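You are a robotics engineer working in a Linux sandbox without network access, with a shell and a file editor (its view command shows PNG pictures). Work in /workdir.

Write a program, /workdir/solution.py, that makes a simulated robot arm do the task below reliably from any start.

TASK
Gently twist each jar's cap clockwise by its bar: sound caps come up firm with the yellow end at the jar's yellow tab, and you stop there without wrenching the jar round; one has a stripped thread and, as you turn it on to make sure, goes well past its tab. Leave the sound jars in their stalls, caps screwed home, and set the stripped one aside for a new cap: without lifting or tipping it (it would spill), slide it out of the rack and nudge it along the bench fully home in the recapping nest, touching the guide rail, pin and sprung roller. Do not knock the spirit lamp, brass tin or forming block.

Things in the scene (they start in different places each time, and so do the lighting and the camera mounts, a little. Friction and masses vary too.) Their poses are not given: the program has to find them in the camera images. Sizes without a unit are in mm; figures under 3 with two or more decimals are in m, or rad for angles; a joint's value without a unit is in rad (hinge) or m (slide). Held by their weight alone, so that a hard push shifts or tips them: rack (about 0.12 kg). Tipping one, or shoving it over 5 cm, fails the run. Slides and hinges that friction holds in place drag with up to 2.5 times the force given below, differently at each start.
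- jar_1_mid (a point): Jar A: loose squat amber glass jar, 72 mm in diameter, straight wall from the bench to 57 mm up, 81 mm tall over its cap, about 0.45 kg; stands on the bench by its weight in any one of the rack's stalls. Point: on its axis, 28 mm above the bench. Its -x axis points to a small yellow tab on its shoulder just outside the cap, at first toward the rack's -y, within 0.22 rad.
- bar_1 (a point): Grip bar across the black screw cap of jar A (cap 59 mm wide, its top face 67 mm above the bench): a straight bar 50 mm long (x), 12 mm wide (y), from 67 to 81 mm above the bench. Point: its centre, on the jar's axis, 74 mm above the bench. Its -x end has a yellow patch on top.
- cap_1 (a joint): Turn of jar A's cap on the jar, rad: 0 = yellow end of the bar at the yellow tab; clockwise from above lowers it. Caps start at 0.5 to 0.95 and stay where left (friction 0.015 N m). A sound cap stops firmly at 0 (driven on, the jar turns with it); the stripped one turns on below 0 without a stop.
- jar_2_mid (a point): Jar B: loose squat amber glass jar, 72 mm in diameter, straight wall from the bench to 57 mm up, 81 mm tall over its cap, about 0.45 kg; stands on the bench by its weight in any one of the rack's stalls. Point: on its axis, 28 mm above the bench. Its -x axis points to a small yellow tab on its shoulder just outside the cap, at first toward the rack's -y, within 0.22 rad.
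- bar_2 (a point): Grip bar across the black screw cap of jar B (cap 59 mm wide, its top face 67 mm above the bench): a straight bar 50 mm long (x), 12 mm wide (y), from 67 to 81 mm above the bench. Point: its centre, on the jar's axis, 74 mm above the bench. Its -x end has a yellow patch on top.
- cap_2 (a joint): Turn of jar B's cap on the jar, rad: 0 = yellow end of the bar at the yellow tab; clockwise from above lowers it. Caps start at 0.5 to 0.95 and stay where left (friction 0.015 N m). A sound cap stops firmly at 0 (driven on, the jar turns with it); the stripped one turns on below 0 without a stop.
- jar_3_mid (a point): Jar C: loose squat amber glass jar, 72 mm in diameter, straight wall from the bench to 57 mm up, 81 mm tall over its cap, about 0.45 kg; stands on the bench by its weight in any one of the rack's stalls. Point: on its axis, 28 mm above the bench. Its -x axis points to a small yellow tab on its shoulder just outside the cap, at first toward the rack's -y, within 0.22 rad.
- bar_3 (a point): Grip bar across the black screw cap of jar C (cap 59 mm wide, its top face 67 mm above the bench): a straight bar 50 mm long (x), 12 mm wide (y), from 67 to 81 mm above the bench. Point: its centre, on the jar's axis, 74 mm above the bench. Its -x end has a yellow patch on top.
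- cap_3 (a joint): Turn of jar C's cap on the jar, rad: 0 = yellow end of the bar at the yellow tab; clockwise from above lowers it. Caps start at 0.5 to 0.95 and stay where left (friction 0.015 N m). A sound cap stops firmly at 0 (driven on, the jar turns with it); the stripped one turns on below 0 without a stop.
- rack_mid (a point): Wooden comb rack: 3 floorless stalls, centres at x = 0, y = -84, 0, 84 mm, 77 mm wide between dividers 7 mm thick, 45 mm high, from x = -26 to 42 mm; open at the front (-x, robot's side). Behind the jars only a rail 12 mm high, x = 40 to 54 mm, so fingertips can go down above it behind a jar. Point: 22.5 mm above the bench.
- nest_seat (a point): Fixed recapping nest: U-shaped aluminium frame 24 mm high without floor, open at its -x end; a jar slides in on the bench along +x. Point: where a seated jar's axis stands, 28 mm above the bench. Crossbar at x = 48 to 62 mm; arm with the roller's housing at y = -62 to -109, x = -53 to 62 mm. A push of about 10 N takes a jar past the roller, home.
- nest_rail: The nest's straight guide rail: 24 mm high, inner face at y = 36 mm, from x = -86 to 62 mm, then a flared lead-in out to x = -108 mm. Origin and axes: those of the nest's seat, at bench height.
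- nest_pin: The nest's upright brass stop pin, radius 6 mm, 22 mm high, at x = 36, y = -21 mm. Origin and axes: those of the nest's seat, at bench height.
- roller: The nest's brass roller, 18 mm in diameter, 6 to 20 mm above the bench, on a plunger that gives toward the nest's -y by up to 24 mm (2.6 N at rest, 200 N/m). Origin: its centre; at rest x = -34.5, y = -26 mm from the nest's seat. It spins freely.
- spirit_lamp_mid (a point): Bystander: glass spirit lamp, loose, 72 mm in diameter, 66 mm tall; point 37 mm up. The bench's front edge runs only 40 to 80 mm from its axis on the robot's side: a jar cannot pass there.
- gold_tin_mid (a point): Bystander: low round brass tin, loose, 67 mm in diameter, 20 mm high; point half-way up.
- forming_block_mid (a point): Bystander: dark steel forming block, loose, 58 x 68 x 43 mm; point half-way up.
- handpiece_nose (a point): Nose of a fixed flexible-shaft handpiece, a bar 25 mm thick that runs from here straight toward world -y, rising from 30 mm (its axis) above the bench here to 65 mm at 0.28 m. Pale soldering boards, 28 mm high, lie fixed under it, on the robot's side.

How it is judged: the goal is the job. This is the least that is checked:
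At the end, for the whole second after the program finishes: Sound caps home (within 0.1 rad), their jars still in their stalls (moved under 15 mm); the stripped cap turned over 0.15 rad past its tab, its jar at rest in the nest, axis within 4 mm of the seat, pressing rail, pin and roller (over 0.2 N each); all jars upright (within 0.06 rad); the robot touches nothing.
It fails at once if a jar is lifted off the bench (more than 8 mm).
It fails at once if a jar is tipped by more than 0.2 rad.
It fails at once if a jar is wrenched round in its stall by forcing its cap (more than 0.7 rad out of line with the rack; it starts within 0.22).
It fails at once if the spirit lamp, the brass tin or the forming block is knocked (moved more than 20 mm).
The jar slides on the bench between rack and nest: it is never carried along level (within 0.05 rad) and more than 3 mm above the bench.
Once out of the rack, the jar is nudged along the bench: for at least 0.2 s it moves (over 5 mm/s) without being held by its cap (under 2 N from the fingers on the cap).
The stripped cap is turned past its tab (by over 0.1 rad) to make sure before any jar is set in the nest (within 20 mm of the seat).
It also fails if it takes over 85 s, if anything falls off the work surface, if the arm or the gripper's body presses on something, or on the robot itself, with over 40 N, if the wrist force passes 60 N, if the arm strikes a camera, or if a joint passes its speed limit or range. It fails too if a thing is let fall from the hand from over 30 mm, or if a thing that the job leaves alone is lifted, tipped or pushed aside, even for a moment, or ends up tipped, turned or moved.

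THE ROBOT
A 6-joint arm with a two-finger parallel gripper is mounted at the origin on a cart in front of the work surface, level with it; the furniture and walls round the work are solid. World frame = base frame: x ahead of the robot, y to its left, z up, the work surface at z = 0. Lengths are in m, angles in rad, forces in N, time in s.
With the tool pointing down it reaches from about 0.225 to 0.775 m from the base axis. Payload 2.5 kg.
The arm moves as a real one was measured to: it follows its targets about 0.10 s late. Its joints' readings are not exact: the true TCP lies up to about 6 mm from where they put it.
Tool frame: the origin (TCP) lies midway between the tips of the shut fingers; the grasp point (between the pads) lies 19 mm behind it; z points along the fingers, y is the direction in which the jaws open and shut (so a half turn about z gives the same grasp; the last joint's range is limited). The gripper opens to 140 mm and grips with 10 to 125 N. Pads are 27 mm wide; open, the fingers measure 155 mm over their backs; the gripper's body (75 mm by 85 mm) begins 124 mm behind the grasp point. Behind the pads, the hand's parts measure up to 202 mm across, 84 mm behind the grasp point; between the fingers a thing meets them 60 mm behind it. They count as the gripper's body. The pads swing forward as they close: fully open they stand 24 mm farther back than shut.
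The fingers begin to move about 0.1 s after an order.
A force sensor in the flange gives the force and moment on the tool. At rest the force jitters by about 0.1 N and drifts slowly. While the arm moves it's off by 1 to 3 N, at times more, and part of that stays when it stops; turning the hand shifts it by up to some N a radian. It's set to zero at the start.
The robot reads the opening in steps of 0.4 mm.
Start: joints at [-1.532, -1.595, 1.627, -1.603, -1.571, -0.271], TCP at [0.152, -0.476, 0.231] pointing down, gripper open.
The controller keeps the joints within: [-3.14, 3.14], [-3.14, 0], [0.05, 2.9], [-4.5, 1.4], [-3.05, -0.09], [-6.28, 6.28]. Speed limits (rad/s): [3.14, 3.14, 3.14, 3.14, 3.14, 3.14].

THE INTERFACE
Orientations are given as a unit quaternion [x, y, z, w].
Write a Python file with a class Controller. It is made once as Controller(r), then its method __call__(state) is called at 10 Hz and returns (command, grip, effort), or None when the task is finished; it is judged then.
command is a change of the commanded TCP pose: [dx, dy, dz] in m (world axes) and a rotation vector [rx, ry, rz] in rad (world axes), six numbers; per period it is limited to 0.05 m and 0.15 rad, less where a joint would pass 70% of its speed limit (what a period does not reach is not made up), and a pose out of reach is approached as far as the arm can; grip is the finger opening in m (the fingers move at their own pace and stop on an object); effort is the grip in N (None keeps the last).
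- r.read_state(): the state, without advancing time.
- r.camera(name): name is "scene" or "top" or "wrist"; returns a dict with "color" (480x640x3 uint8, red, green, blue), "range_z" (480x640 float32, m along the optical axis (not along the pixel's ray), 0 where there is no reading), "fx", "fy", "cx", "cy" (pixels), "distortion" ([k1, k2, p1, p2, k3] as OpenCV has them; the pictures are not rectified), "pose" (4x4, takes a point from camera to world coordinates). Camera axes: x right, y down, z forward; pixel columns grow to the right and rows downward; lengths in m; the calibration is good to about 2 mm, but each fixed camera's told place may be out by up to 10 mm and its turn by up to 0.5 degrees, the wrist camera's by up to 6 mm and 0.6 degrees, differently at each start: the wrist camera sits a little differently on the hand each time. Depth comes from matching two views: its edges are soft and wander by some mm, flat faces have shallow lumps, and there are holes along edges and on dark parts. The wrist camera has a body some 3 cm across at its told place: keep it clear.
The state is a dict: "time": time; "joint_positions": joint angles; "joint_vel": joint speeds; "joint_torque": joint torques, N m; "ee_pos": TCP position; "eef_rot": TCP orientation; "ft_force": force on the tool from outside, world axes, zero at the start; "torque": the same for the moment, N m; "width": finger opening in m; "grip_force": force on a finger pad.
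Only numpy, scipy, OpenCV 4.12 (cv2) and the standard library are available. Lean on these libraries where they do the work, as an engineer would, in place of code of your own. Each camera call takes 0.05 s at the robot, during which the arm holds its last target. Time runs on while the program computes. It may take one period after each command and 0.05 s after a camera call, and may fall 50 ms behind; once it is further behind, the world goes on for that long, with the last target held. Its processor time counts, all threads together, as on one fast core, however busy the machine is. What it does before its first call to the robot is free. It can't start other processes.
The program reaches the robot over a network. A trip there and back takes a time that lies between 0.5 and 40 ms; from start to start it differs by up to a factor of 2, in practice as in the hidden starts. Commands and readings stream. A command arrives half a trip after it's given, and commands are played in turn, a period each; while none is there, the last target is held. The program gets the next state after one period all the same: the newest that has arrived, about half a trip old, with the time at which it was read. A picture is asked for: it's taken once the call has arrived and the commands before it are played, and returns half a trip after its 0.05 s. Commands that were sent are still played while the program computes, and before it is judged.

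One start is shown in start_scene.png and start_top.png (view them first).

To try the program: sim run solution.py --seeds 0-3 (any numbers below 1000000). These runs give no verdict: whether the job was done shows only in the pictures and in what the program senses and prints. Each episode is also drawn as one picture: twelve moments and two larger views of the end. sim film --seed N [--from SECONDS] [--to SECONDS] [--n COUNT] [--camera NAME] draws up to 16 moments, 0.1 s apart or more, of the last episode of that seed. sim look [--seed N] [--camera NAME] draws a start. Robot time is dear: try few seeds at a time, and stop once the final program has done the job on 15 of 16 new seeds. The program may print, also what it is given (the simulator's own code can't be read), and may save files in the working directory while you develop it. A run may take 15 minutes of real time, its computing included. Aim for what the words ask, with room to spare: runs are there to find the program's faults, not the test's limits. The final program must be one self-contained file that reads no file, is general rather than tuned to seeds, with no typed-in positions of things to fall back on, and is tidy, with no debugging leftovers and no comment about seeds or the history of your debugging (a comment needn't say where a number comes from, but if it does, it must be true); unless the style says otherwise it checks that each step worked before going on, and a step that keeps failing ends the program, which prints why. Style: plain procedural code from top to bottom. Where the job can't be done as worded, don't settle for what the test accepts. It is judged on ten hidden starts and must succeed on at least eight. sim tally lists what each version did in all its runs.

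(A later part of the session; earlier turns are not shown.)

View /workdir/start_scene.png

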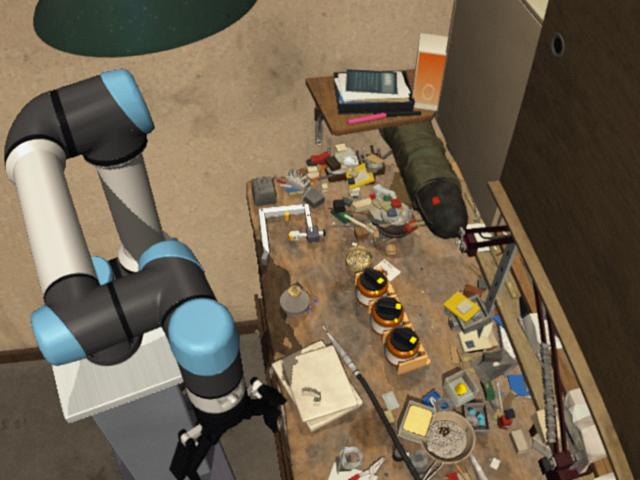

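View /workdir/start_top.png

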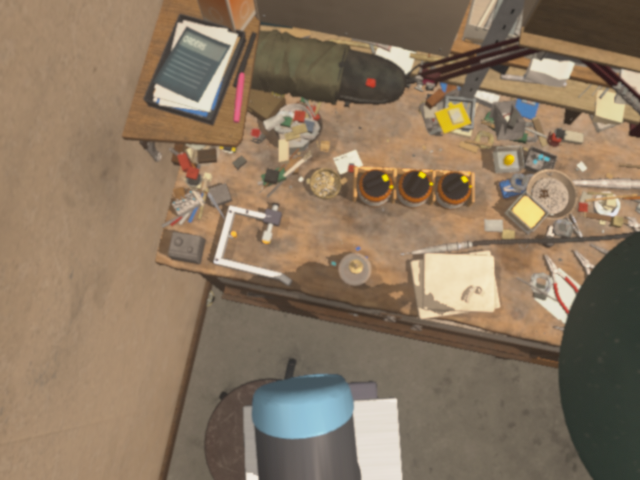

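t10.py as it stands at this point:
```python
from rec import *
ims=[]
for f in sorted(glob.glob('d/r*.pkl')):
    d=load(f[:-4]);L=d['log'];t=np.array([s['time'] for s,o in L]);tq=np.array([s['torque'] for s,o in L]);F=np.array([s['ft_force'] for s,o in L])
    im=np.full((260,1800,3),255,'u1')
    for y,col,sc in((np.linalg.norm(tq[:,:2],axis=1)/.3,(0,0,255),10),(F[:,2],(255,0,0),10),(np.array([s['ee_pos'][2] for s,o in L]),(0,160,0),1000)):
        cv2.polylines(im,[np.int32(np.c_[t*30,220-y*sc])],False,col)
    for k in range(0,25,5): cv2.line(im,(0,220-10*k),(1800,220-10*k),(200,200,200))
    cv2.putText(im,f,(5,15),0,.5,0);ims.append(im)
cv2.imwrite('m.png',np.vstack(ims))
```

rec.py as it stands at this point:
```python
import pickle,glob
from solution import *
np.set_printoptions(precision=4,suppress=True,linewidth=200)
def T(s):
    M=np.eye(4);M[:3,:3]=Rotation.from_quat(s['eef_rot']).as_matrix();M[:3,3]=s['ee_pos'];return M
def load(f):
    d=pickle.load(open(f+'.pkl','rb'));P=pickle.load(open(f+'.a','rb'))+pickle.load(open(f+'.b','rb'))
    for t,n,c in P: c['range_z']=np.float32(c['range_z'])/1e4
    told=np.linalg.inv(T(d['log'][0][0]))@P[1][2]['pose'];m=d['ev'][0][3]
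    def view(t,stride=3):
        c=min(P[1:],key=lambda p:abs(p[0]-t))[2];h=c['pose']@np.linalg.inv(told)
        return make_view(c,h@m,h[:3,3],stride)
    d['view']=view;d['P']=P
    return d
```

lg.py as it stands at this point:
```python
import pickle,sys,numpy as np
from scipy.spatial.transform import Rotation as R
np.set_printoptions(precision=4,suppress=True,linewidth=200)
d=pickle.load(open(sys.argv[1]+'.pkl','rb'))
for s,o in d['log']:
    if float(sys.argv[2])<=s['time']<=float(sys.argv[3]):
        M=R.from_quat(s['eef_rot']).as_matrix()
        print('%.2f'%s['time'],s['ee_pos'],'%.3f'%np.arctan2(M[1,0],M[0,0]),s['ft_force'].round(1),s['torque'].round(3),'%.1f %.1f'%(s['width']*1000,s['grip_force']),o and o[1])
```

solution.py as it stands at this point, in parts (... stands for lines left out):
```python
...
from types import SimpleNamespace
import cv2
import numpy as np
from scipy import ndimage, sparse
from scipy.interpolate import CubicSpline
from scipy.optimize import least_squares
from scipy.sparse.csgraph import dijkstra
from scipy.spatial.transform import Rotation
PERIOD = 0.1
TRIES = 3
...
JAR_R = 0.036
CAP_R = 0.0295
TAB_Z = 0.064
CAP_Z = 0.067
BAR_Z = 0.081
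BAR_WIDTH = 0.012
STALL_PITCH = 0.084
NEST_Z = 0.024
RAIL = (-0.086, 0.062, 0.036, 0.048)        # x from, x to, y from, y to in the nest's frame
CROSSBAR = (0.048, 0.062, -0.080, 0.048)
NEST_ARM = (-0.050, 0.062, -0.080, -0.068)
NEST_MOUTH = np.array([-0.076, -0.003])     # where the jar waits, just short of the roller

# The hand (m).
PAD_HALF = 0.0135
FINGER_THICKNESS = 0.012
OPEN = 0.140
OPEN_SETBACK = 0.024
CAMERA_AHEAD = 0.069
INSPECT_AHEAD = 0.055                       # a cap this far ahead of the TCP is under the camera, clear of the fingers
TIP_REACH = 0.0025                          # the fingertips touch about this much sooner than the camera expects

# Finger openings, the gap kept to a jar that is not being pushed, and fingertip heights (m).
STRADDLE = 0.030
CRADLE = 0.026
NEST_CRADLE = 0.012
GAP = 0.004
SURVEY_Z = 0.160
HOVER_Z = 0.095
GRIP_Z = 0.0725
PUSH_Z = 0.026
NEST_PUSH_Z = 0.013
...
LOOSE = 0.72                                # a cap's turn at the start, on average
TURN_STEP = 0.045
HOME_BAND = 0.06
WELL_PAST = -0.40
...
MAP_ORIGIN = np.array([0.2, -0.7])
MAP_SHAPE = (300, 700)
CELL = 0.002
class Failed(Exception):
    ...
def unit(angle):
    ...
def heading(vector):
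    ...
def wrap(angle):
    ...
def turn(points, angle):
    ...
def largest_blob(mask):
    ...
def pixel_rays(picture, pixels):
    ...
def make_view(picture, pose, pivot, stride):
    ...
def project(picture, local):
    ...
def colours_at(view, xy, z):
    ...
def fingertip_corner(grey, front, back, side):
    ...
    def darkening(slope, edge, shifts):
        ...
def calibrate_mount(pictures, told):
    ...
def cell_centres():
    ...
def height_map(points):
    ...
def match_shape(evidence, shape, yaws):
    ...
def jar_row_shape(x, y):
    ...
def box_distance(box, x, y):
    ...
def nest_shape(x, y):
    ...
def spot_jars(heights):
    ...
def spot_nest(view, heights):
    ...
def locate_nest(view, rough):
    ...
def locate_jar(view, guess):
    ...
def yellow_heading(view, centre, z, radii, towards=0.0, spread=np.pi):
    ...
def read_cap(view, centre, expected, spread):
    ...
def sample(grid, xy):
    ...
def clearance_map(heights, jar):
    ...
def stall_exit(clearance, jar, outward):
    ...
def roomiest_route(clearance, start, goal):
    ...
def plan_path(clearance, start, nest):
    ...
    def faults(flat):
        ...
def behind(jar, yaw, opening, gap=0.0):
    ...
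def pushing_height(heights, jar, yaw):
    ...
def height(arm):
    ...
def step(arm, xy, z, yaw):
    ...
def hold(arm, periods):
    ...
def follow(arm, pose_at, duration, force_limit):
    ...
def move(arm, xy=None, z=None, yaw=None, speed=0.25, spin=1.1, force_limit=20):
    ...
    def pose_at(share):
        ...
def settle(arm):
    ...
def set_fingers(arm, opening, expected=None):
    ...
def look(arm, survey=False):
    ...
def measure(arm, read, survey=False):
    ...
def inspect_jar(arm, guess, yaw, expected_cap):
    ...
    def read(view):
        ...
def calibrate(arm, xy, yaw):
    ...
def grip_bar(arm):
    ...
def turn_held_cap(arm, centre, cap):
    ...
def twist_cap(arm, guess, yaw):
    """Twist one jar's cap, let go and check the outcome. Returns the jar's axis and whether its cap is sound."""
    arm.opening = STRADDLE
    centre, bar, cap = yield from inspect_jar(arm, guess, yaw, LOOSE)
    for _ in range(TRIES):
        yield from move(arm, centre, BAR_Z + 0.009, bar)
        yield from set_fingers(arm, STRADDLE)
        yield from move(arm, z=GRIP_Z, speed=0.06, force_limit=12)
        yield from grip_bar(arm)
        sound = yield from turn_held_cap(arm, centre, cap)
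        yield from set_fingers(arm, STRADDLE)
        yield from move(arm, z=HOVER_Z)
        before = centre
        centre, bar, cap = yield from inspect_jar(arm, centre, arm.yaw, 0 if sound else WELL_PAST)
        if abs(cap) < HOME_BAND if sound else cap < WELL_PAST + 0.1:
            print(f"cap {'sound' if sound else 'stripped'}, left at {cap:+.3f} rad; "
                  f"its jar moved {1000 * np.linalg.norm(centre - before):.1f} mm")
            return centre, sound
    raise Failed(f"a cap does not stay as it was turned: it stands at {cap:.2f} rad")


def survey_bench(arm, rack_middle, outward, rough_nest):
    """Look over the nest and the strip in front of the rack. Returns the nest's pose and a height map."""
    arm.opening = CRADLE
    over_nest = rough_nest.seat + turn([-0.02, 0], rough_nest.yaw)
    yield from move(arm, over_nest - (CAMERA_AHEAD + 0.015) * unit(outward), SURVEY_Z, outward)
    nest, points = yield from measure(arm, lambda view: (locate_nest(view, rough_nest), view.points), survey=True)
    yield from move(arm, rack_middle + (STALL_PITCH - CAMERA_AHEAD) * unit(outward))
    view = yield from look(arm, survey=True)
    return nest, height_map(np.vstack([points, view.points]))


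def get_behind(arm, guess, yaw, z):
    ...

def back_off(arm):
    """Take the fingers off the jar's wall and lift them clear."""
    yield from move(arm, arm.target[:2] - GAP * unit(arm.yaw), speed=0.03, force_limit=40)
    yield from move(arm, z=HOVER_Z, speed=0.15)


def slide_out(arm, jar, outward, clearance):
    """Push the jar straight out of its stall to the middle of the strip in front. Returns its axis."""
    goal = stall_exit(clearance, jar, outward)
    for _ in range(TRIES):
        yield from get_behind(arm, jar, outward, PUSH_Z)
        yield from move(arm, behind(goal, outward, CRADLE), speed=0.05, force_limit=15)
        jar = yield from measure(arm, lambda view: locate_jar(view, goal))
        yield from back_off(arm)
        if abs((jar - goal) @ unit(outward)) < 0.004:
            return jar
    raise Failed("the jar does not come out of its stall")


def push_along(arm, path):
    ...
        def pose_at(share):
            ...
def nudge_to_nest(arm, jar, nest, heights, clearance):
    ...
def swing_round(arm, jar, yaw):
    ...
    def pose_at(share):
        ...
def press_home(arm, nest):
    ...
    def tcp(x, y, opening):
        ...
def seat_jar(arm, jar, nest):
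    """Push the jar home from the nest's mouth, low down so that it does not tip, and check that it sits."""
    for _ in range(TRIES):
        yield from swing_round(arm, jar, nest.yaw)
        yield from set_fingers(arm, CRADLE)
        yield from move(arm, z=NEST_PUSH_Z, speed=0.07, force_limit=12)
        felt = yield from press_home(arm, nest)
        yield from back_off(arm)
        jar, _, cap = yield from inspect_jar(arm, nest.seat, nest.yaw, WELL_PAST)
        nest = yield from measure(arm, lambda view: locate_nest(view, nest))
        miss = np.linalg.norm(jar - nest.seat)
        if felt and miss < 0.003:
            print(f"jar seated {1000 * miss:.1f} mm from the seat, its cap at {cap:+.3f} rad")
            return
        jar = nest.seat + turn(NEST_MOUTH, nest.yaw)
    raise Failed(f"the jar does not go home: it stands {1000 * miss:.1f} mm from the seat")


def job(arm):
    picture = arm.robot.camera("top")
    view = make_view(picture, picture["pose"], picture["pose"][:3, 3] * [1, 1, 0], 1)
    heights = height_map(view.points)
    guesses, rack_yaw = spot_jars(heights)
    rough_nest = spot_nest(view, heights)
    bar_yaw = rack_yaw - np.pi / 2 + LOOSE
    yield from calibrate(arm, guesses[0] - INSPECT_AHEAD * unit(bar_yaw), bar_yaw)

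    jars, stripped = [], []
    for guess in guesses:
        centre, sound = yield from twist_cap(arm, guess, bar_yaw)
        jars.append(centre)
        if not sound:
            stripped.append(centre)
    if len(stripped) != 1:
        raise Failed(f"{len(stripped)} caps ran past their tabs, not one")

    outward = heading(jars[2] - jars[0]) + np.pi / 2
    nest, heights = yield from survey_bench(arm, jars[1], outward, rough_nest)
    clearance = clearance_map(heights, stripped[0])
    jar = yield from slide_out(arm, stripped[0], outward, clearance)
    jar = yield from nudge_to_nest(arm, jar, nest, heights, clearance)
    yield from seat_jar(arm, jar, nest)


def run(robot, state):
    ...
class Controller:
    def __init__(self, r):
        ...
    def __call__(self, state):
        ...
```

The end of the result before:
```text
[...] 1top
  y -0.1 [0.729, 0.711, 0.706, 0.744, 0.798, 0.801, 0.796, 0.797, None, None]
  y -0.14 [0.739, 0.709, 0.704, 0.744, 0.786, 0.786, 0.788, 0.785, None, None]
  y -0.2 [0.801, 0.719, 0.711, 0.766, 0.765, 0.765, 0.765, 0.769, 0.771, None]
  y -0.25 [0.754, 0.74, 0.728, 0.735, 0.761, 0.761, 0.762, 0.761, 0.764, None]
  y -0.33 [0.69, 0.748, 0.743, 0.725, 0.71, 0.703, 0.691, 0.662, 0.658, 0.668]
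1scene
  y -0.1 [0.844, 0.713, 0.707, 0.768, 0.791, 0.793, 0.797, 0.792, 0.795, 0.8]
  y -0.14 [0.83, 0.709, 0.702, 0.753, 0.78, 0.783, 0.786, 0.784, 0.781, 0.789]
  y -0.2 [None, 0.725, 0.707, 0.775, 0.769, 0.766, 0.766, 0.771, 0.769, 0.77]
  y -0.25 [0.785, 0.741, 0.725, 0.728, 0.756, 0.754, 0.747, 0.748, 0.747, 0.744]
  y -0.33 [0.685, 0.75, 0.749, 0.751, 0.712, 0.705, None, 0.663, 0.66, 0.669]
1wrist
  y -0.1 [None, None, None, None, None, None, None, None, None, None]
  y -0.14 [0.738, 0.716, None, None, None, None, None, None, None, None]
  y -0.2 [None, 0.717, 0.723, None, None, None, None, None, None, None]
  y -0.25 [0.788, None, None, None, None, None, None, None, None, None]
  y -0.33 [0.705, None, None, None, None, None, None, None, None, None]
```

```bash
cd /workdir; python3 - <<'E'
s=open('solution.py').read()
def rep(a,b):
    global s
    assert s.count(a)==1,a
    s=s.replace(a,b)
rep('''    over_nest = rough_nest.seat + turn([-0.02, 0], rough_nest.yaw)
    yield from move(arm, over_nest - (CAMERA_AHEAD + 0.015) * unit(outward), SURVEY_Z, outward)
''','''    yield from move(arm, rough_nest.seat - 0.04 * unit(outward), SURVEY_Z, outward)
''')
rep('''    yield from move(arm, rack_middle + (STALL_PITCH - CAMERA_AHEAD) * unit(outward))
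''','''    yield from move(arm, rack_middle + turn([0.085 - CAMERA_AHEAD, -0.03], outward))
''')
rep("inspect_jar(arm, centre, arm.yaw, 0 if sound","inspect_jar(arm, centre, yaw, 0 if sound")
rep('''def slide_out(arm, jar, outward, clearance):
    """Push the jar straight out of its stall to the middle of the strip in front. Returns its axis."""
    goal = stall_exit(clearance, jar, outward)
''','''def start_astride(arm, guess, outward):
    """Push the jar part of the way out with the rear finger, the hand astride it and so the wrist right above it."""
    yaw = outward + np.pi / 2
    slack = ASTRIDE / 2 - JAR_R
    yield from move(arm, guess - INSPECT_AHEAD * unit(yaw), HOVER_Z, yaw)
    jar = yield from measure(arm, lambda view: locate_jar(view, guess))
    goal = jar + JAR_R * unit(outward)
    yield from move(arm, jar)
    yield from set_fingers(arm, ASTRIDE)
    yield from move(arm, z=PUSH_Z, speed=0.09, force_limit=12)
    yield from move(arm, goal + slack * unit(outward), speed=0.04, force_limit=15)
    yield from move(arm, goal, speed=0.03)
    yield from move(arm, z=HOVER_Z, speed=0.15)
    return goal


def slide_out(arm, jar, outward, clearance, overhead):
    """Push the jar straight out of its stall to the middle of the strip in front. Returns its axis."""
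    goal = stall_exit(clearance, jar, outward)
    if np.sum(np.linalg.norm(overhead - behind(jar, outward, CRADLE, GAP), axis=1) < WRIST_R) > 10:
        print("no room for the wrist behind the jar: starting it with the hand astride")
        jar = yield from start_astride(arm, jar, outward)
''')
rep("slide_out(arm, stripped[0], outward, clearance)","slide_out(arm, stripped[0], outward, clearance, overhead)")
rep('''    bar_yaw = ''','''    overhead = view.points[(view.points[:, 2] > WRIST_Z[0]) & (view.points[:, 2] < WRIST_Z[1]), :2]
    bar_yaw = ''')
rep("STRADDLE = 0.030\n","STRADDLE = 0.030\nASTRIDE = 0.084\n")
rep("CAMERA_AHEAD = 0.069\n","WRIST_R = 0.05\nWRIST_Z = (0.30, 0.60)                      # heights that the wrist sweeps while the hand works\nCAMERA_AHEAD = 0.069\n")
s=s.replace("STRADDLE","ROUND_BAR").replace("ASTRIDE","ROUND_JAR")
rep('''        if felt and miss < 0.003:
''','''        if cap > WELL_PAST / 2:
            raise Failed(f"the stripped cap is no longer well past its tab: it stands at {cap:.2f} rad")
        if felt and miss < 0.003:
''')
open('solution.py','w').write(s)
E
rm d/r*; cat solution.py wrapper.txt | sed 's/^    outward = heading/    stripped=[jars[0]]\n    outward = heading/; s/if cap > WELL_PAST . 2/if False/' > far.py; sim run far.py --seeds 106,128 | grep -v -e read_cap ; python3 t10.py
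```

View /workdir/m.png

```text
seed 106: ran (69.13 s, 0.57 s of it while the program computed)
  peaks (forces smoothed over 0.04 s; joint_speed as a share of its limit): {'wrist_N': 11.39, 'joint_speed': 0.39}
  printed:
      2.6 calibrate_mount [-0.0001  0.0001  0.003 ]
      3.2 locate_jar (array([ 0.5936, -0.3288]), array([ 1.6, 11.2]), np.float64(-0.0044))
      10.2 locate_jar (array([ 0.5937, -0.3287]), array([0.1, 0. ]), np.float64(-0.0044))
    cap sound, left at +0.003 rad; its jar moved 0.1 mm
      11.1 locate_jar (array([ 0.5949, -0.2451]), array([ 2.9, 10.9]), np.float64(-0.0042))
      17.8 locate_jar (array([ 0.595, -0.245]), array([0.1, 0.1]), np.float64(-0.0042))
    cap sound, left at -0.003 rad; its jar moved 0.1 mm
      18.6 locate_jar (array([ 0.6013, -0.1612]), array([ 9.3, 10.8]), np.float64(-0.0042))
      27.9 locate_jar (array([ 0.6015, -0.1613]), array([ 0.2, -0.1]), np.float64(-0.0042))
    cap stripped, left at -0.452 rad; its jar moved 0.2 mm
      30.7 locate_nest (namespace(seat=array([0.4522, 0.0999]), yaw=np.float64(1.3440129340909217)), namespace(seat=array([0.452, 0.092]), yaw=np.float64(1.3584073464102104)))
    no room for the wrist behind the jar: starting it with the hand astride
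      35.0 locate_jar (array([ 0.5938, -0.3295]), array([ 0.1, -0.7]), np.float64(-0.0044))
      42.1 locate_jar (array([ 0.5588, -0.3282]), array([ 1. , -0.4]), np.float64(-0.0043))
      45.3 locate_jar (array([ 0.5092, -0.3245]), array([0.4, 0.3]), np.float64(-0.0043))
      46.5 plan_path (np.float64(0.36), np.float64(0.001))
      46.5 pushing_height 0.026
      48.6 locate_jar (array([ 0.5093, -0.324 ]), array([0. , 0.5]), np.float64(-0.0044))
      53.2 locate_jar (array([ 0.5054, -0.205 ]), array([ 0.3, -0.4]), np.float64(-0.0042))
      56.0 locate_jar (array([ 0.4812, -0.0874]), array([ 0.4, -0.4]), np.float64(-0.0042))
      58.9 locate_jar (array([0.4384, 0.0248]), array([ 0.4, -0.3]), np.float64(-0.0041))
      67.4 locate_jar (array([0.4529, 0.1023]), array([0.7, 2.4]), np.float64(-0.0042))
      67.7 locate_nest (namespace(seat=array([0.4526, 0.1007]), yaw=np.float64(1.3421182977083754)), namespace(seat=array([0.4522, 0.0999]), yaw=np.float64(1.3440129340909217)))
    jar seated 1.6 mm from the seat, its cap at -0.000 rad
    done
    d/r211152
seed 128: ran (67.53 s, 0.71 s of it while the program computed)
  peaks (forces smoothed over 0.04 s; joint_speed as a share of its limit): {'wrist_N': 9.38, 'joint_speed': 0.41}
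  printed:
      2.7 calibrate_mount [-0.0038 -0.003   0.0014]
      3.3 locate_jar (array([ 0.5846, -0.3045]), array([1. , 3.1]), np.float64(-0.0022))
      9.5 locate_jar (array([ 0.5848, -0.3044]), array([0.3, 0.1]), np.float64(-0.0022))
    cap sound, left at -0.001 rad; its jar moved 0.3 mm
      10.4 locate_jar (array([ 0.5909, -0.2213]), array([-1.1,  2.7]), np.float64(-0.0021))
      16.9 locate_jar (array([ 0.5911, -0.2211]), array([0.2, 0.2]), np.float64(-0.0022))
    cap sound, left at -0.003 rad; its jar moved 0.3 mm
      17.8 locate_jar (array([ 0.5968, -0.1372]), array([-3.6,  3.2]), np.float64(-0.0021))
      26.8 locate_jar (array([ 0.5972, -0.137 ]), array([0.4, 0.2]), np.float64(-0.0021))
    cap stripped, left at -0.433 rad; its jar moved 0.4 mm
      29.5 locate_nest (namespace(seat=array([0.4861, 0.1385]), yaw=np.float64(1.830394061731713)), namespace(seat=array([0.484, 0.14 ]), yaw=np.float64(1.8584073464102113)))
    no room for the wrist behind the jar: starting it with the hand astride
      33.9 locate_jar (array([ 0.5848, -0.3049]), array([-0.1, -0.5]), np.float64(-0.0023))
      40.9 locate_jar (array([ 0.5494, -0.3021]), array([0.6, 0.2]), np.float64(-0.0023))
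      44.0 locate_jar (array([ 0.5069, -0.298 ]), array([-0.1,  0.7]), np.float64(-0.0027))
      45.2 plan_path (np.float64(0.365), np.float64(-0.0004))
      45.2 pushing_height 0.026
      47.3 locate_jar (array([ 0.5077, -0.2974]), array([0.7, 0.6]), np.float64(-0.0023))
      52.0 locate_jar (array([ 0.5038, -0.1765]), array([0.3, 0.1]), np.float64(-0.0026))
      54.9 locate_jar (array([ 0.5116, -0.0556]), array([ 0.6, -0.2]), np.float64(-0.0026))
      57.9 locate_jar (array([0.5092, 0.0657]), array([ 0.6, -0.1]), np.float64(-0.0026))
      65.8 locate_jar (array([0.4859, 0.1409]), array([-0.2,  2.4]), np.float64(-0.0022))
      66.1 locate_nest (namespace(seat=array([0.4856, 0.1385]), yaw=np.float64(1.8388011796672554)), namespace(seat=array([0.4861, 0.1385]), yaw=np.float64(1.830394061731713)))
    jar seated 2.5 mm from the seat, its cap at -0.013 rad
    done
    d/r235002
seed 106 drawn, picture: /workdir/pics/film_31_106.png
seed 128 drawn, picture: /workdir/pics/film_31_128.png
2 run
```

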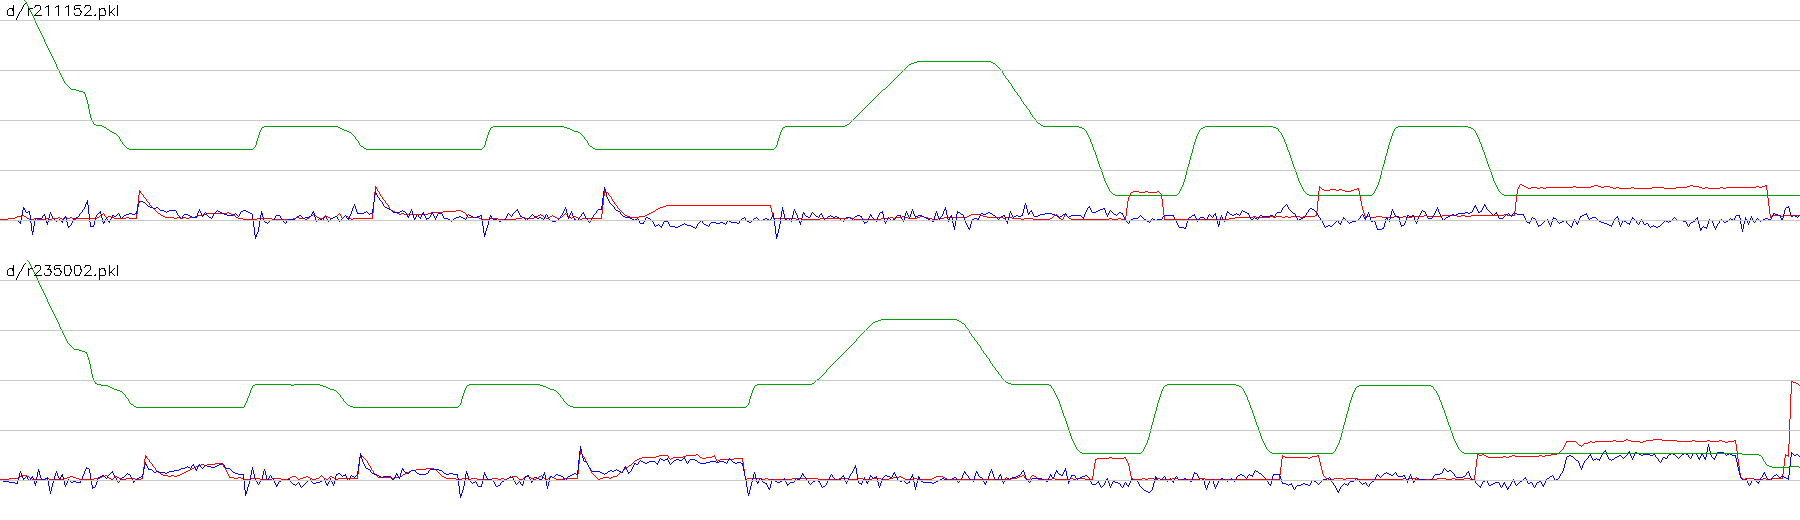

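```bash
cd /workdir; cat > t13.py <<'E'
from rec import *
ims=[]
for f in sorted(glob.glob('d/r*.pkl')):
    d=load(f[:-4]);E=[e for e in d['ev'] if e[1]=='locate_nest'];j=[e for e in d['ev'] if e[1]=='locate_jar'][-1]
    for e in E:
        n2=e[3];v=d['view'](e[0],1);print(turn(j[3]-n2.seat,-n2.yaw), 'cam',turn(v.origin[:2]-n2.seat,-n2.yaw))
        P=v.points;q=turn(P[:,:2]-n2.seat,-n2.yaw);k=(q[:,1]>-.058)&(q[:,1]<-.035)&(q[:,0]>.04)&(q[:,0]<.075)
        print([ (int(x*1000),round(float(np.median(P[k&(abs(q[:,0]-x)<.001),2]))*1000)) for x in np.arange(.042,.072,.002) if (k&(abs(q[:,0]-x)<.001)).any()])
        g=np.moveaxis(np.indices((600,450)),0,-1)*.0003-[.08,.06]
        o=colours_at(v,n2.seat+turn(-g,n2.yaw),.024)[...,::-1].astype('u1').copy()
        px=lambda x,y:(int(round(200-y/.0003)),int(round(266.7-x/.0003)))
        for x0,x1,y0,y1 in (RAIL,CROSSBAR,NEST_ARM): cv2.rectangle(o,px(x0,y0),px(x1,y1),(0,0,255))
        cv2.circle(o,px(.036,-.021),20,(255,0,0));ims.append(o)
cv2.imwrite('m.png',np.hstack(ims))
E
python3 t13.py
```

View /workdir/m.png

```text
[ 0.0025 -0.0001] cam [0.0048 0.0317]
[(42, 289), (44, 0), (46, 0), (48, 1), (50, 17), (52, 24), (54, 24), (56, 24), (58, 24), (60, 24), (62, 20), (64, 14), (66, 7), (68, 3), (70, 1)]
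[0.0016 0.0001] cam [ 0.0139 -0.0154]
[(42, 0), (44, 0), (46, 0), (48, 5), (50, 22), (52, 24), (54, 24), (56, 24), (58, 24), (60, 23), (62, 19), (64, 12), (66, 4), (68, 1), (70, 0)]
[ 0.0024 -0.0004] cam [0.0254 0.0221]
[(42, 308), (44, 313), (46, 317), (48, 318), (50, 321), (52, 322), (54, 314), (56, 24), (58, 24), (60, 21), (62, 14), (64, 6), (66, 1), (68, 0), (70, 0)]
[ 0.0023 -0.001 ] cam [ 0.0118 -0.0141]
[(42, 0), (44, 0), (46, 0), (48, 7), (50, 22), (52, 24), (54, 24), (56, 24), (58, 24), (60, 23), (62, 20), (64, 12), (66, 5), (68, 1), (70, 0)]
```

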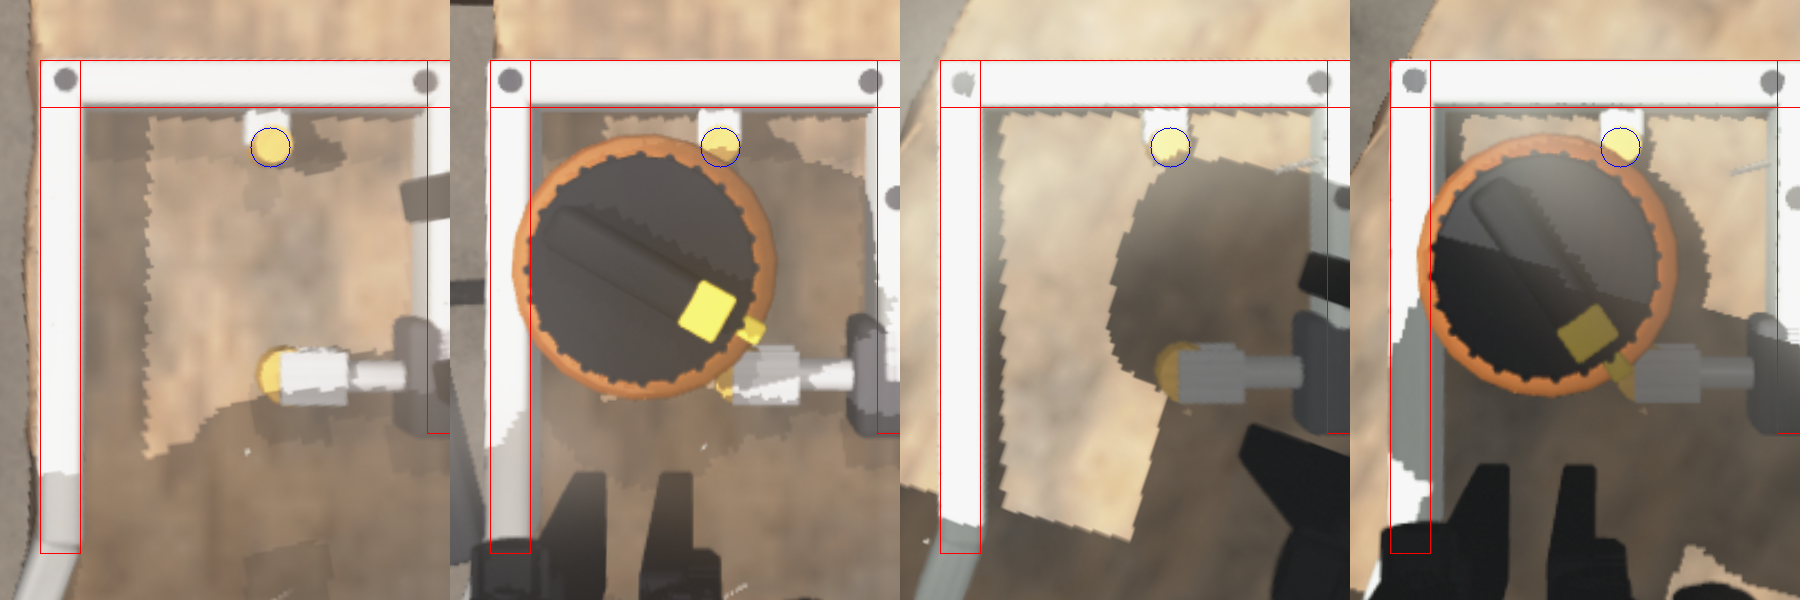

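```bash
cd /workdir; cat > t14.py <<'E'
from rec import *
for f in sorted(glob.glob('d/r*.pkl')):
    d=load(f[:-4]);n=[e for e in d['ev'] if e[1]=='locate_nest'][-1][3];print(f)
    J=[e for e in d['ev'] if e[1]=='locate_jar']
    for t,_,a,c in J[:2]+J[-5:]+[(J[-1][0]+.3,0,0,J[-1][3])]:
        v=d['view'](t,1);P=v.points;q=turn(P[:,:2]-c,-n.yaw);r=np.linalg.norm(q,axis=1)
        k=(r<.025)&(abs(P[:,2]-.067)<.003);A=np.c_[q[k],np.ones(k.sum())];z=P[k,2]
        for i in range(5):
            co=np.linalg.lstsq(A,z,rcond=None)[0];e=z-A@co;m=abs(e)<2*e.std();A,z=A[m],z[m]
        print('  %.1f'%t,co)
E
python3 t14.py; python3 lg.py d/r235002 62 65.5
```

```text
d/r211152.pkl
  3.2 [-0.0001  0.0026  0.0669]
  10.2 [0.0037 0.004  0.0669]
  48.6 [ 0.0008 -0.0003  0.067 ]
  53.2 [-0.0014 -0.0012  0.067 ]
  56.0 [-0.0012 -0.0003  0.0671]
  58.9 [-0.0026 -0.0011  0.0672]
  67.4 [-0.0061 -0.0005  0.0674]
  67.7 [-0.0066 -0.0008  0.0673]
d/r235002.pkl
  3.3 [ 0.0007 -0.0031  0.0665]
  9.5 [-0.0022 -0.0002  0.0665]
  47.3 [0.0025 0.0011 0.0666]
  52.0 [-0.0004  0.0006  0.0665]
  54.9 [0.0013 0.0019 0.0665]
  57.9 [0.0028 0.0026 0.0667]
  65.8 [-0.0042  0.0009  0.0669]
  66.1 [-0.0031  0.0007  0.0668]
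62.01 [0.5029 0.0819 0.0129] 1.830 [-1.  -6.   0.3] [-0.016  0.015 -0.204] 12.1 0.0 0.012
62.11 [0.5018 0.0841 0.0129] 1.830 [-0.9 -5.8 -0.2] [-0.     0.027 -0.228] 12.1 0.0 0.012
62.21 [0.5008 0.0861 0.0129] 1.830 [-1.1 -6.5  0.1] [-0.01   0.025 -0.195] 12.1 0.0 0.012
62.31 [0.4999 0.0878 0.0129] 1.830 [-1.3 -6.1  0. ] [-0.012  0.021 -0.212] 12.1 0.0 0.012
62.41 [0.4994 0.0888 0.0129] 1.830 [-1.1 -6.2  0. ] [-0.006  0.024 -0.215] 12.1 0.0 0.012
62.51 [0.4993 0.0892 0.0129] 1.830 [-1.  -6.2  0.1] [-0.004  0.027 -0.211] 12.1 0.0 0.012
62.61 [0.4992 0.0892 0.0129] 1.830 [-0.9 -6.1 -0. ] [-0.024  0.028 -0.219] 12.1 0.0 0.012
62.71 [0.4992 0.0892 0.0129] 1.830 [-0.9 -6.3  0.1] [-0.012  0.028 -0.218] 12.1 0.0 0.012
62.81 [0.4992 0.0893 0.0129] 1.830 [-0.9 -6.4 -0.1] [-0.029  0.014 -0.212] 12.1 0.0 0.012
62.91 [0.4991 0.0896 0.0129] 1.830 [-0.8 -6.4 -0.1] [-0.017  0.03  -0.23 ] 12.1 0.0 0.012
63.01 [0.499  0.09   0.0129] 1.830 [-1.  -6.3  0.3] [-0.024  0.018 -0.217] 12.1 0.0 0.012
63.11 [0.4989 0.0904 0.0129] 1.830 [-1.2 -6.1  0.1] [-0.036  0.021 -0.227] 12.1 0.0 0.012
63.21 [0.4988 0.0908 0.0129] 1.830 [-1.1 -5.9  0.4] [-0.022  0.011 -0.226] 12.1 0.0 0.012
63.31 [0.4987 0.0912 0.0129] 1.830 [-1.6 -6.1  0. ] [-0.017  0.019 -0.232] 12.1 0.0 0.012
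63.41 [0.4986 0.0916 0.0129] 1.830 [-1.2 -5.9  0.5] [-0.038  0.006 -0.222] 12.1 0.0 0.012
63.51 [0.4985 0.092  0.0129] 1.830 [-1.2 -5.9  0.4] [-0.019  0.013 -0.212] 12.1 0.0 0.012
63.61 [0.4984 0.0923 0.0129] 1.830 [-1.3 -5.9  0.2] [-0.022  0.013 -0.208] 12.1 0.0 0.012
63.71 [0.4983 0.0927 0.0129] 1.830 [-1.3 -6.2  0.4] [-0.04   0.011 -0.224] 12.1 0.0 0.012
63.81 [0.4982 0.093  0.0129] 1.830 [-1.  -7.6  0.1] [-0.525 -0.106 -0.232] 12.1 0.8 0.012
63.91 [0.4982 0.0931 0.0129] 1.830 [-0.4 -9.7 -0.1] [-1.174 -0.25  -0.208] 12.1 1.8 0.012
64.01 [0.4982 0.0932 0.013 ] 1.830 [  0.1 -11.7  -0.4] [-1.855 -0.374 -0.202] 12.1 2.9 0.012
64.11 [0.4981 0.0933 0.013 ] 1.830 [  0.3 -14.3  -0.4] [-2.546 -0.519 -0.201] 12.1 4.0 0.012
64.21 [0.4982 0.0932 0.013 ] 1.830 [  0.1 -13.   -0.4] [-2.283 -0.472 -0.191] 12.1 3.6 0.012
64.31 [0.4983 0.0928 0.0129] 1.830 [-1.  -6.4  0.2] [-0.194 -0.029 -0.21 ] 12.1 0.3 0.012
64.41 [0.4986 0.0917 0.0129] 1.830 [-1.3 -5.9  0.4] [-0.023  0.022 -0.213] 12.1 0.0 0.012
64.51 [0.4987 0.0909 0.0133] 1.830 [-1.2 -5.9 -0.2] [-0.024  0.022 -0.221] 12.1 0.0 0.012
64.61 [0.4987 0.0908 0.0158] 1.830 [-1.6 -5.6 -0.9] [-0.002  0.039 -0.202] 12.1 0.0 0.012
64.71 [0.4987 0.0908 0.0217] 1.830 [-1.6 -5.3 -0.5] [-0.005  0.036 -0.213] 12.1 0.0 0.012
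64.81 [0.4987 0.0907 0.0311] 1.830 [-2.3 -5.5 -1.5] [ 0.007  0.042 -0.221] 12.1 0.0 0.012
64.91 [0.4989 0.0908 0.043 ] 1.830 [-1.2 -5.6 -0.9] [ 0.009  0.031 -0.204] 12.1 0.0 0.012
65.01 [0.4989 0.0908 0.0552] 1.830 [-2.  -5.  -1.3] [-0.008  0.017 -0.209] 12.1 0.0 0.012
65.11 [0.4989 0.0908 0.0674] 1.830 [-1.7 -6.1 -0.3] [ 0.019  0.029 -0.222] 12.1 0.0 0.012
65.21 [0.499  0.0907 0.079 ] 1.830 [-1.5 -6.5 -0.2] [ 0.022  0.031 -0.218] 12.1 0.0 0.012
65.31 [0.499  0.0907 0.0877] 1.830 [-1.8 -5.3 -0.1] [-0.008  0.03  -0.228] 12.1 0.0 0.012
65.41 [0.499  0.0907 0.0928] 1.830 [-1.3 -5.6  0.1] [ 0.018  0.041 -0.236] 12.1 0.0 0.012
```

```bash
cd /workdir; sed -i 's/if felt and miss < 0.003:/if felt and miss < 0.0035:/' solution.py; awk 'length>120' solution.py; sim run solution.py --seeds 500-507
```

```text
seed 500: ran (59.5 s, 0.42 s of it while the program computed)
  peaks (forces smoothed over 0.04 s; joint_speed as a share of its limit): {'wrist_N': 11.87, 'joint_speed': 0.39}
  printed:
    cap stripped, left at -0.422 rad; its jar moved 0.7 mm
    cap sound, left at +0.001 rad; its jar moved 0.7 mm
    cap sound, left at -0.001 rad; its jar moved 0.6 mm
    jar seated 2.2 mm from the seat, its cap at -0.422 rad
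    done
seed 501: ran (68.44 s, 0.74 s of it while the program computed)
  peaks (forces smoothed over 0.04 s; joint_speed as a share of its limit): {'wrist_N': 11.87, 'joint_speed': 0.39}
  printed:
    cap stripped, left at -0.434 rad; its jar moved 0.1 mm
    cap sound, left at +0.004 rad; its jar moved 0.1 mm
    cap sound, left at +0.006 rad; its jar moved 0.3 mm
    no room for the wrist behind the jar: starting it with the hand astride
    jar seated 1.7 mm from the seat, its cap at -0.442 rad
    done
seed 502: ran (57.79 s, 0.87 s of it while the program computed)
  peaks (forces smoothed over 0.04 s; joint_speed as a share of its limit): {'wrist_N': 11.03, 'joint_speed': 0.39}
  printed:
    cap sound, left at +0.003 rad; its jar moved 0.6 mm
    cap stripped, left at -0.440 rad; its jar moved 0.3 mm
    cap sound, left at +0.002 rad; its jar moved 0.7 mm
    jar seated 1.6 mm from the seat, its cap at -0.444 rad
    done
seed 503: ran (57.28 s, 0.65 s of it while the program computed)
  peaks (forces smoothed over 0.04 s; joint_speed as a share of its limit): {'wrist_N': 11.11, 'joint_speed': 0.39}
  printed:
    cap sound, left at -0.000 rad; its jar moved 0.2 mm
    cap sound, left at +0.003 rad; its jar moved 0.1 mm
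    cap stripped, left at -0.441 rad; its jar moved 0.3 mm
    jar seated 1.7 mm from the seat, its cap at -0.442 rad
    done
seed 504: ran (59.03 s, 0.54 s of it while the program computed)
  peaks (forces smoothed over 0.04 s; joint_speed as a share of its limit): {'wrist_N': 9.5, 'joint_speed': 0.41}
  printed:
    cap sound, left at +0.006 rad; its jar moved 0.4 mm
    cap stripped, left at -0.446 rad; its jar moved 0.4 mm
    cap sound, left at +0.006 rad; its jar moved 0.3 mm
    jar seated 1.0 mm from the seat, its cap at -0.450 rad
    done
seed 505: ran (57.13 s, 0.54 s of it while the program computed)
  peaks (forces smoothed over 0.04 s; joint_speed as a share of its limit): {'wrist_N': 10.64, 'joint_speed': 0.4}
  printed:
    cap sound, left at -0.001 rad; its jar moved 0.7 mm
    cap sound, left at -0.002 rad; its jar moved 0.6 mm
    cap stripped, left at -0.428 rad; its jar moved 0.4 mm
    jar seated 1.6 mm from the seat, its cap at -0.433 rad
    done
seed 506: ran (58.37 s, 0.53 s of it while the program computed)
  peaks (forces smoothed over 0.04 s; joint_speed as a share of its limit): {'wrist_N': 9.79, 'joint_speed': 0.4}
  printed:
    cap sound, left at +0.001 rad; its jar moved 0.7 mm
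    cap stripped, left at -0.425 rad; its jar moved 0.7 mm
    cap sound, left at +0.001 rad; its jar moved 0.5 mm
    jar seated 1.5 mm from the seat, its cap at -0.431 rad
    done
seed 507: ran (69.21 s, 0.57 s of it while the program computed)
  peaks (forces smoothed over 0.04 s; joint_speed as a share of its limit): {'wrist_N': 11.73, 'joint_speed': 0.41}
  printed:
    cap stripped, left at -0.442 rad; its jar moved 0.1 mm
    cap sound, left at +0.001 rad; its jar moved 0.2 mm
    cap sound, left at +0.005 rad; its jar moved 0.5 mm
    no room for the wrist behind the jar: starting it with the hand astride
    jar seated 1.5 mm from the seat, its cap at -0.441 rad
    done
seed 500 drawn, picture: /workdir/pics/film_39_500.png
seed 501 drawn, picture: /workdir/pics/film_39_501.png
seed 502 drawn, picture: /workdir/pics/film_39_502.png
seed 503 drawn, picture: /workdir/pics/film_39_503.png
seed 504 drawn, picture: /workdir/pics/film_39_504.png
seed 505 drawn, picture: /workdir/pics/film_39_505.png
seed 506 drawn, picture: /workdir/pics/film_39_506.png
seed 507 drawn, picture: /workdir/pics/film_39_507.png
8 run
```

```bash
cd /workdir; sim run solution.py --seeds 508-515 | grep -v drawn; python3 -c "
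import cv2,glob,numpy as np
ims=[]
for s in range(500,516):
    i=cv2.imread(glob.glob(f'pics/film_*_{s}.png')[0]);a=np.hstack([i[740:970,170:420],cv2.resize(i[820:973,830:1063],(350,230))]);cv2.putText(a,str(s),(2,18),0,.6,(0,255,0),2);ims.append(a)
ims+=[ims[0]*0]*2
cv2.imwrite('m.png',np.vstack([np.hstack(ims[k:k+3]) for k in range(0,18,3)]))"; sim tally solution.py
```

View /workdir/m.png

```text
seed 508: ran (58.79 s, 0.46 s of it while the program computed)
  peaks (forces smoothed over 0.04 s; joint_speed as a share of its limit): {'wrist_N': 10.03, 'joint_speed': 0.41}
  printed:
    cap sound, left at -0.000 rad; its jar moved 0.3 mm
    cap stripped, left at -0.440 rad; its jar moved 0.2 mm
    cap sound, left at +0.001 rad; its jar moved 0.3 mm
    jar seated 1.2 mm from the seat, its cap at -0.446 rad
    done
seed 509: ran (60.96 s, 0.47 s of it while the program computed)
  peaks (forces smoothed over 0.04 s; joint_speed as a share of its limit): {'wrist_N': 10.59, 'joint_speed': 0.4}
  printed:
    cap stripped, left at -0.444 rad; its jar moved 0.2 mm
    cap sound, left at -0.000 rad; its jar moved 0.2 mm
    cap sound, left at +0.003 rad; its jar moved 0.3 mm
    jar seated 1.7 mm from the seat, its cap at -0.441 rad
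    done
seed 510: ran (59.0 s, 0.7 s of it while the program computed)
  peaks (forces smoothed over 0.04 s; joint_speed as a share of its limit): {'wrist_N': 12.36, 'joint_speed': 0.4}
  printed:
    cap sound, left at +0.002 rad; its jar moved 0.5 mm
    cap stripped, left at -0.433 rad; its jar moved 0.3 mm
    cap sound, left at +0.004 rad; its jar moved 0.3 mm
    jar seated 2.0 mm from the seat, its cap at -0.439 rad
    done
seed 511: ran (67.88 s, 0.69 s of it while the program computed)
  peaks (forces smoothed over 0.04 s; joint_speed as a share of its limit): {'wrist_N': 10.19, 'joint_speed': 0.41}
  printed:
    cap stripped, left at -0.436 rad; its jar moved 0.3 mm
    cap sound, left at +0.002 rad; its jar moved 0.7 mm
    cap sound, left at -0.000 rad; its jar moved 0.7 mm
    no room for the wrist behind the jar: starting it with the hand astride
    jar seated 1.2 mm from the seat, its cap at -0.438 rad
    done
seed 512: ran (57.56 s, 0.63 s of it while the program computed)
  peaks (forces smoothed over 0.04 s; joint_speed as a share of its limit): {'wrist_N': 11.05, 'joint_speed': 0.4}
  printed:
    cap sound, left at +0.000 rad; its jar moved 0.3 mm
    cap stripped, left at -0.439 rad; its jar moved 0.3 mm
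    cap sound, left at -0.000 rad; its jar moved 0.1 mm
    jar seated 1.8 mm from the seat, its cap at -0.448 rad
    done
seed 513: ran (69.04 s, 0.5 s of it while the program computed)
  peaks (forces smoothed over 0.04 s; joint_speed as a share of its limit): {'wrist_N': 12.4, 'joint_speed': 0.41}
  printed:
    cap stripped, left at -0.446 rad; its jar moved 0.1 mm
    cap sound, left at +0.002 rad; its jar moved 0.2 mm
    cap sound, left at +0.002 rad; its jar moved 0.6 mm
    no room for the wrist behind the jar: starting it with the hand astride
    jar seated 1.9 mm from the seat, its cap at -0.446 rad
    done
seed 514: ran (59.68 s, 0.5 s of it while the program computed)
  peaks (forces smoothed over 0.04 s; joint_speed as a share of its limit): {'wrist_N': 12.2, 'joint_speed': 0.39}
  printed:
    cap stripped, left at -0.437 rad; its jar moved 0.3 mm
    cap sound, left at -0.001 rad; its jar moved 0.3 mm
    cap sound, left at -0.000 rad; its jar moved 0.3 mm
    jar seated 1.5 mm from the seat, its cap at -0.441 rad
    done
seed 515: ran (56.75 s, 0.71 s of it while the program computed)
  peaks (forces smoothed over 0.04 s; joint_speed as a share of its limit): {'wrist_N': 10.29, 'joint_speed': 0.4}
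  printed:
    cap sound, left at +0.001 rad; its jar moved 0.9 mm
    cap sound, left at +0.001 rad; its jar moved 1.0 mm
    cap stripped, left at -0.424 rad; its jar moved 0.9 mm
    jar seated 1.7 mm from the seat, its cap at -0.429 rad
    done
8 run
versions 1-1: 1 runs
version 2, survey.py: 2 runs, on seeds 1,4; peak wrist force 1 N, highest fall 0 mm, largest shift of a thing to be left alone 0 mm
version 3, touch.py: 2 runs, on seeds 1-2; peak wrist force 16 N, highest fall 0 mm, largest shift of a thing to be left alone 0 mm
version 4, dev.py: 1 runs, on seeds 1; peak wrist force 16 N, highest fall 0 mm, largest shift of a thing to be left alone 0 mm
version 5, dev.py: 3 runs, on seeds 2-4; peak wrist force 16 N, highest fall 0 mm, largest shift of a thing to be left alone 0 mm
version 6, dev.py: 4 runs, on seeds 3,5-7; peak wrist force 17 N, highest fall 0 mm, largest shift of a thing to be left alone 0 mm
version 7, dev.py: 5 runs, on seeds 106,111,116,119,132; peak wrist force 19 N, highest fall 0 mm, largest shift of a thing to be left alone 0 mm
version 8, cal.py: 1 runs, on seeds 111; peak wrist force 1 N, highest fall 0 mm, largest shift of a thing to be left alone 0 mm
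version 9, dev.py: 5 runs, on seeds 101,111,117,119,129; peak wrist force 20 N, highest fall 0 mm, largest shift of a thing to be left alone 0 mm
version 10, dev.py: 3 runs, on seeds 111,117,119; peak wrist force 12 N, highest fall 0 mm, largest shift of a thing to be left alone 0 mm
version 11, far.py: 2 runs, on seeds 3,106; peak wrist force 11 N, highest fall 0 mm, largest shift of a thing to be left alone 0 mm
version 12, far.py: 2 runs, on seeds 106,128; peak wrist force 11 N, highest fall 0 mm, largest shift of a thing to be left alone 0 mm
version 13, solution.py as it stands: 16 runs, on seeds 500-515; peak wrist force 12 N, highest fall 0 mm, largest shift of a thing to be left alone 0 mm
```

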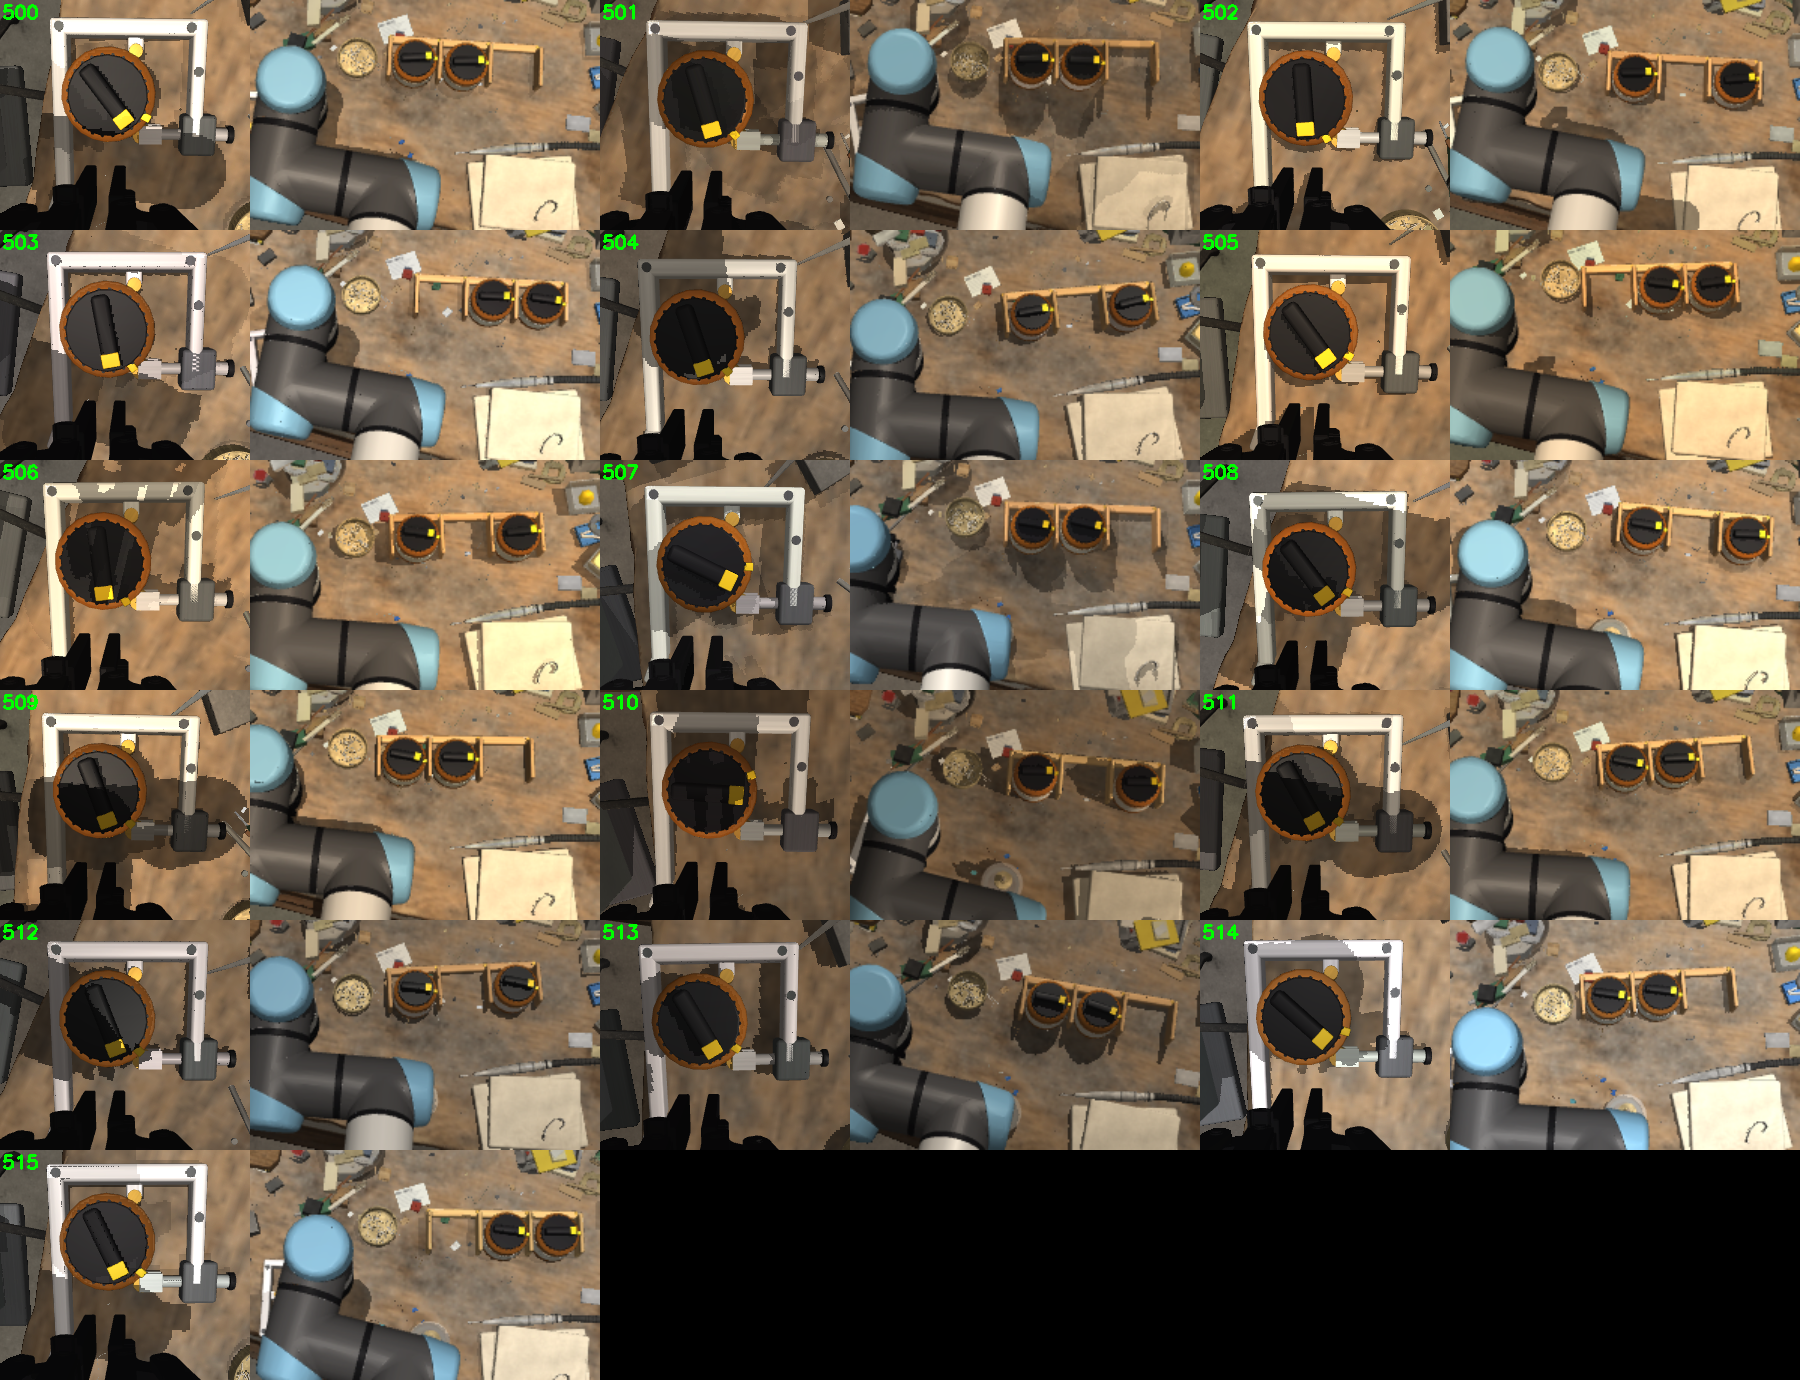

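```bash
cd /workdir; rm -rf d lk __pycache__ t[0-9]*.py cal.py dev.py far.py old.py per.py rec.py lg.py vis.py dump.py survey.py touch.py wrapper.txt out.txt m*.png; ls; grep -n -i -e seed -e 'open(' -e debug solution.py; sim tally solution.py | tail -1
```

```text
pics
solution.py
start_scene.png
start_top.png
version 13, solution.py as it stands: 16 runs, on seeds 500-515; peak wrist force 12 N, highest fall 0 mm, largest shift of a thing to be left alone 0 mm
```

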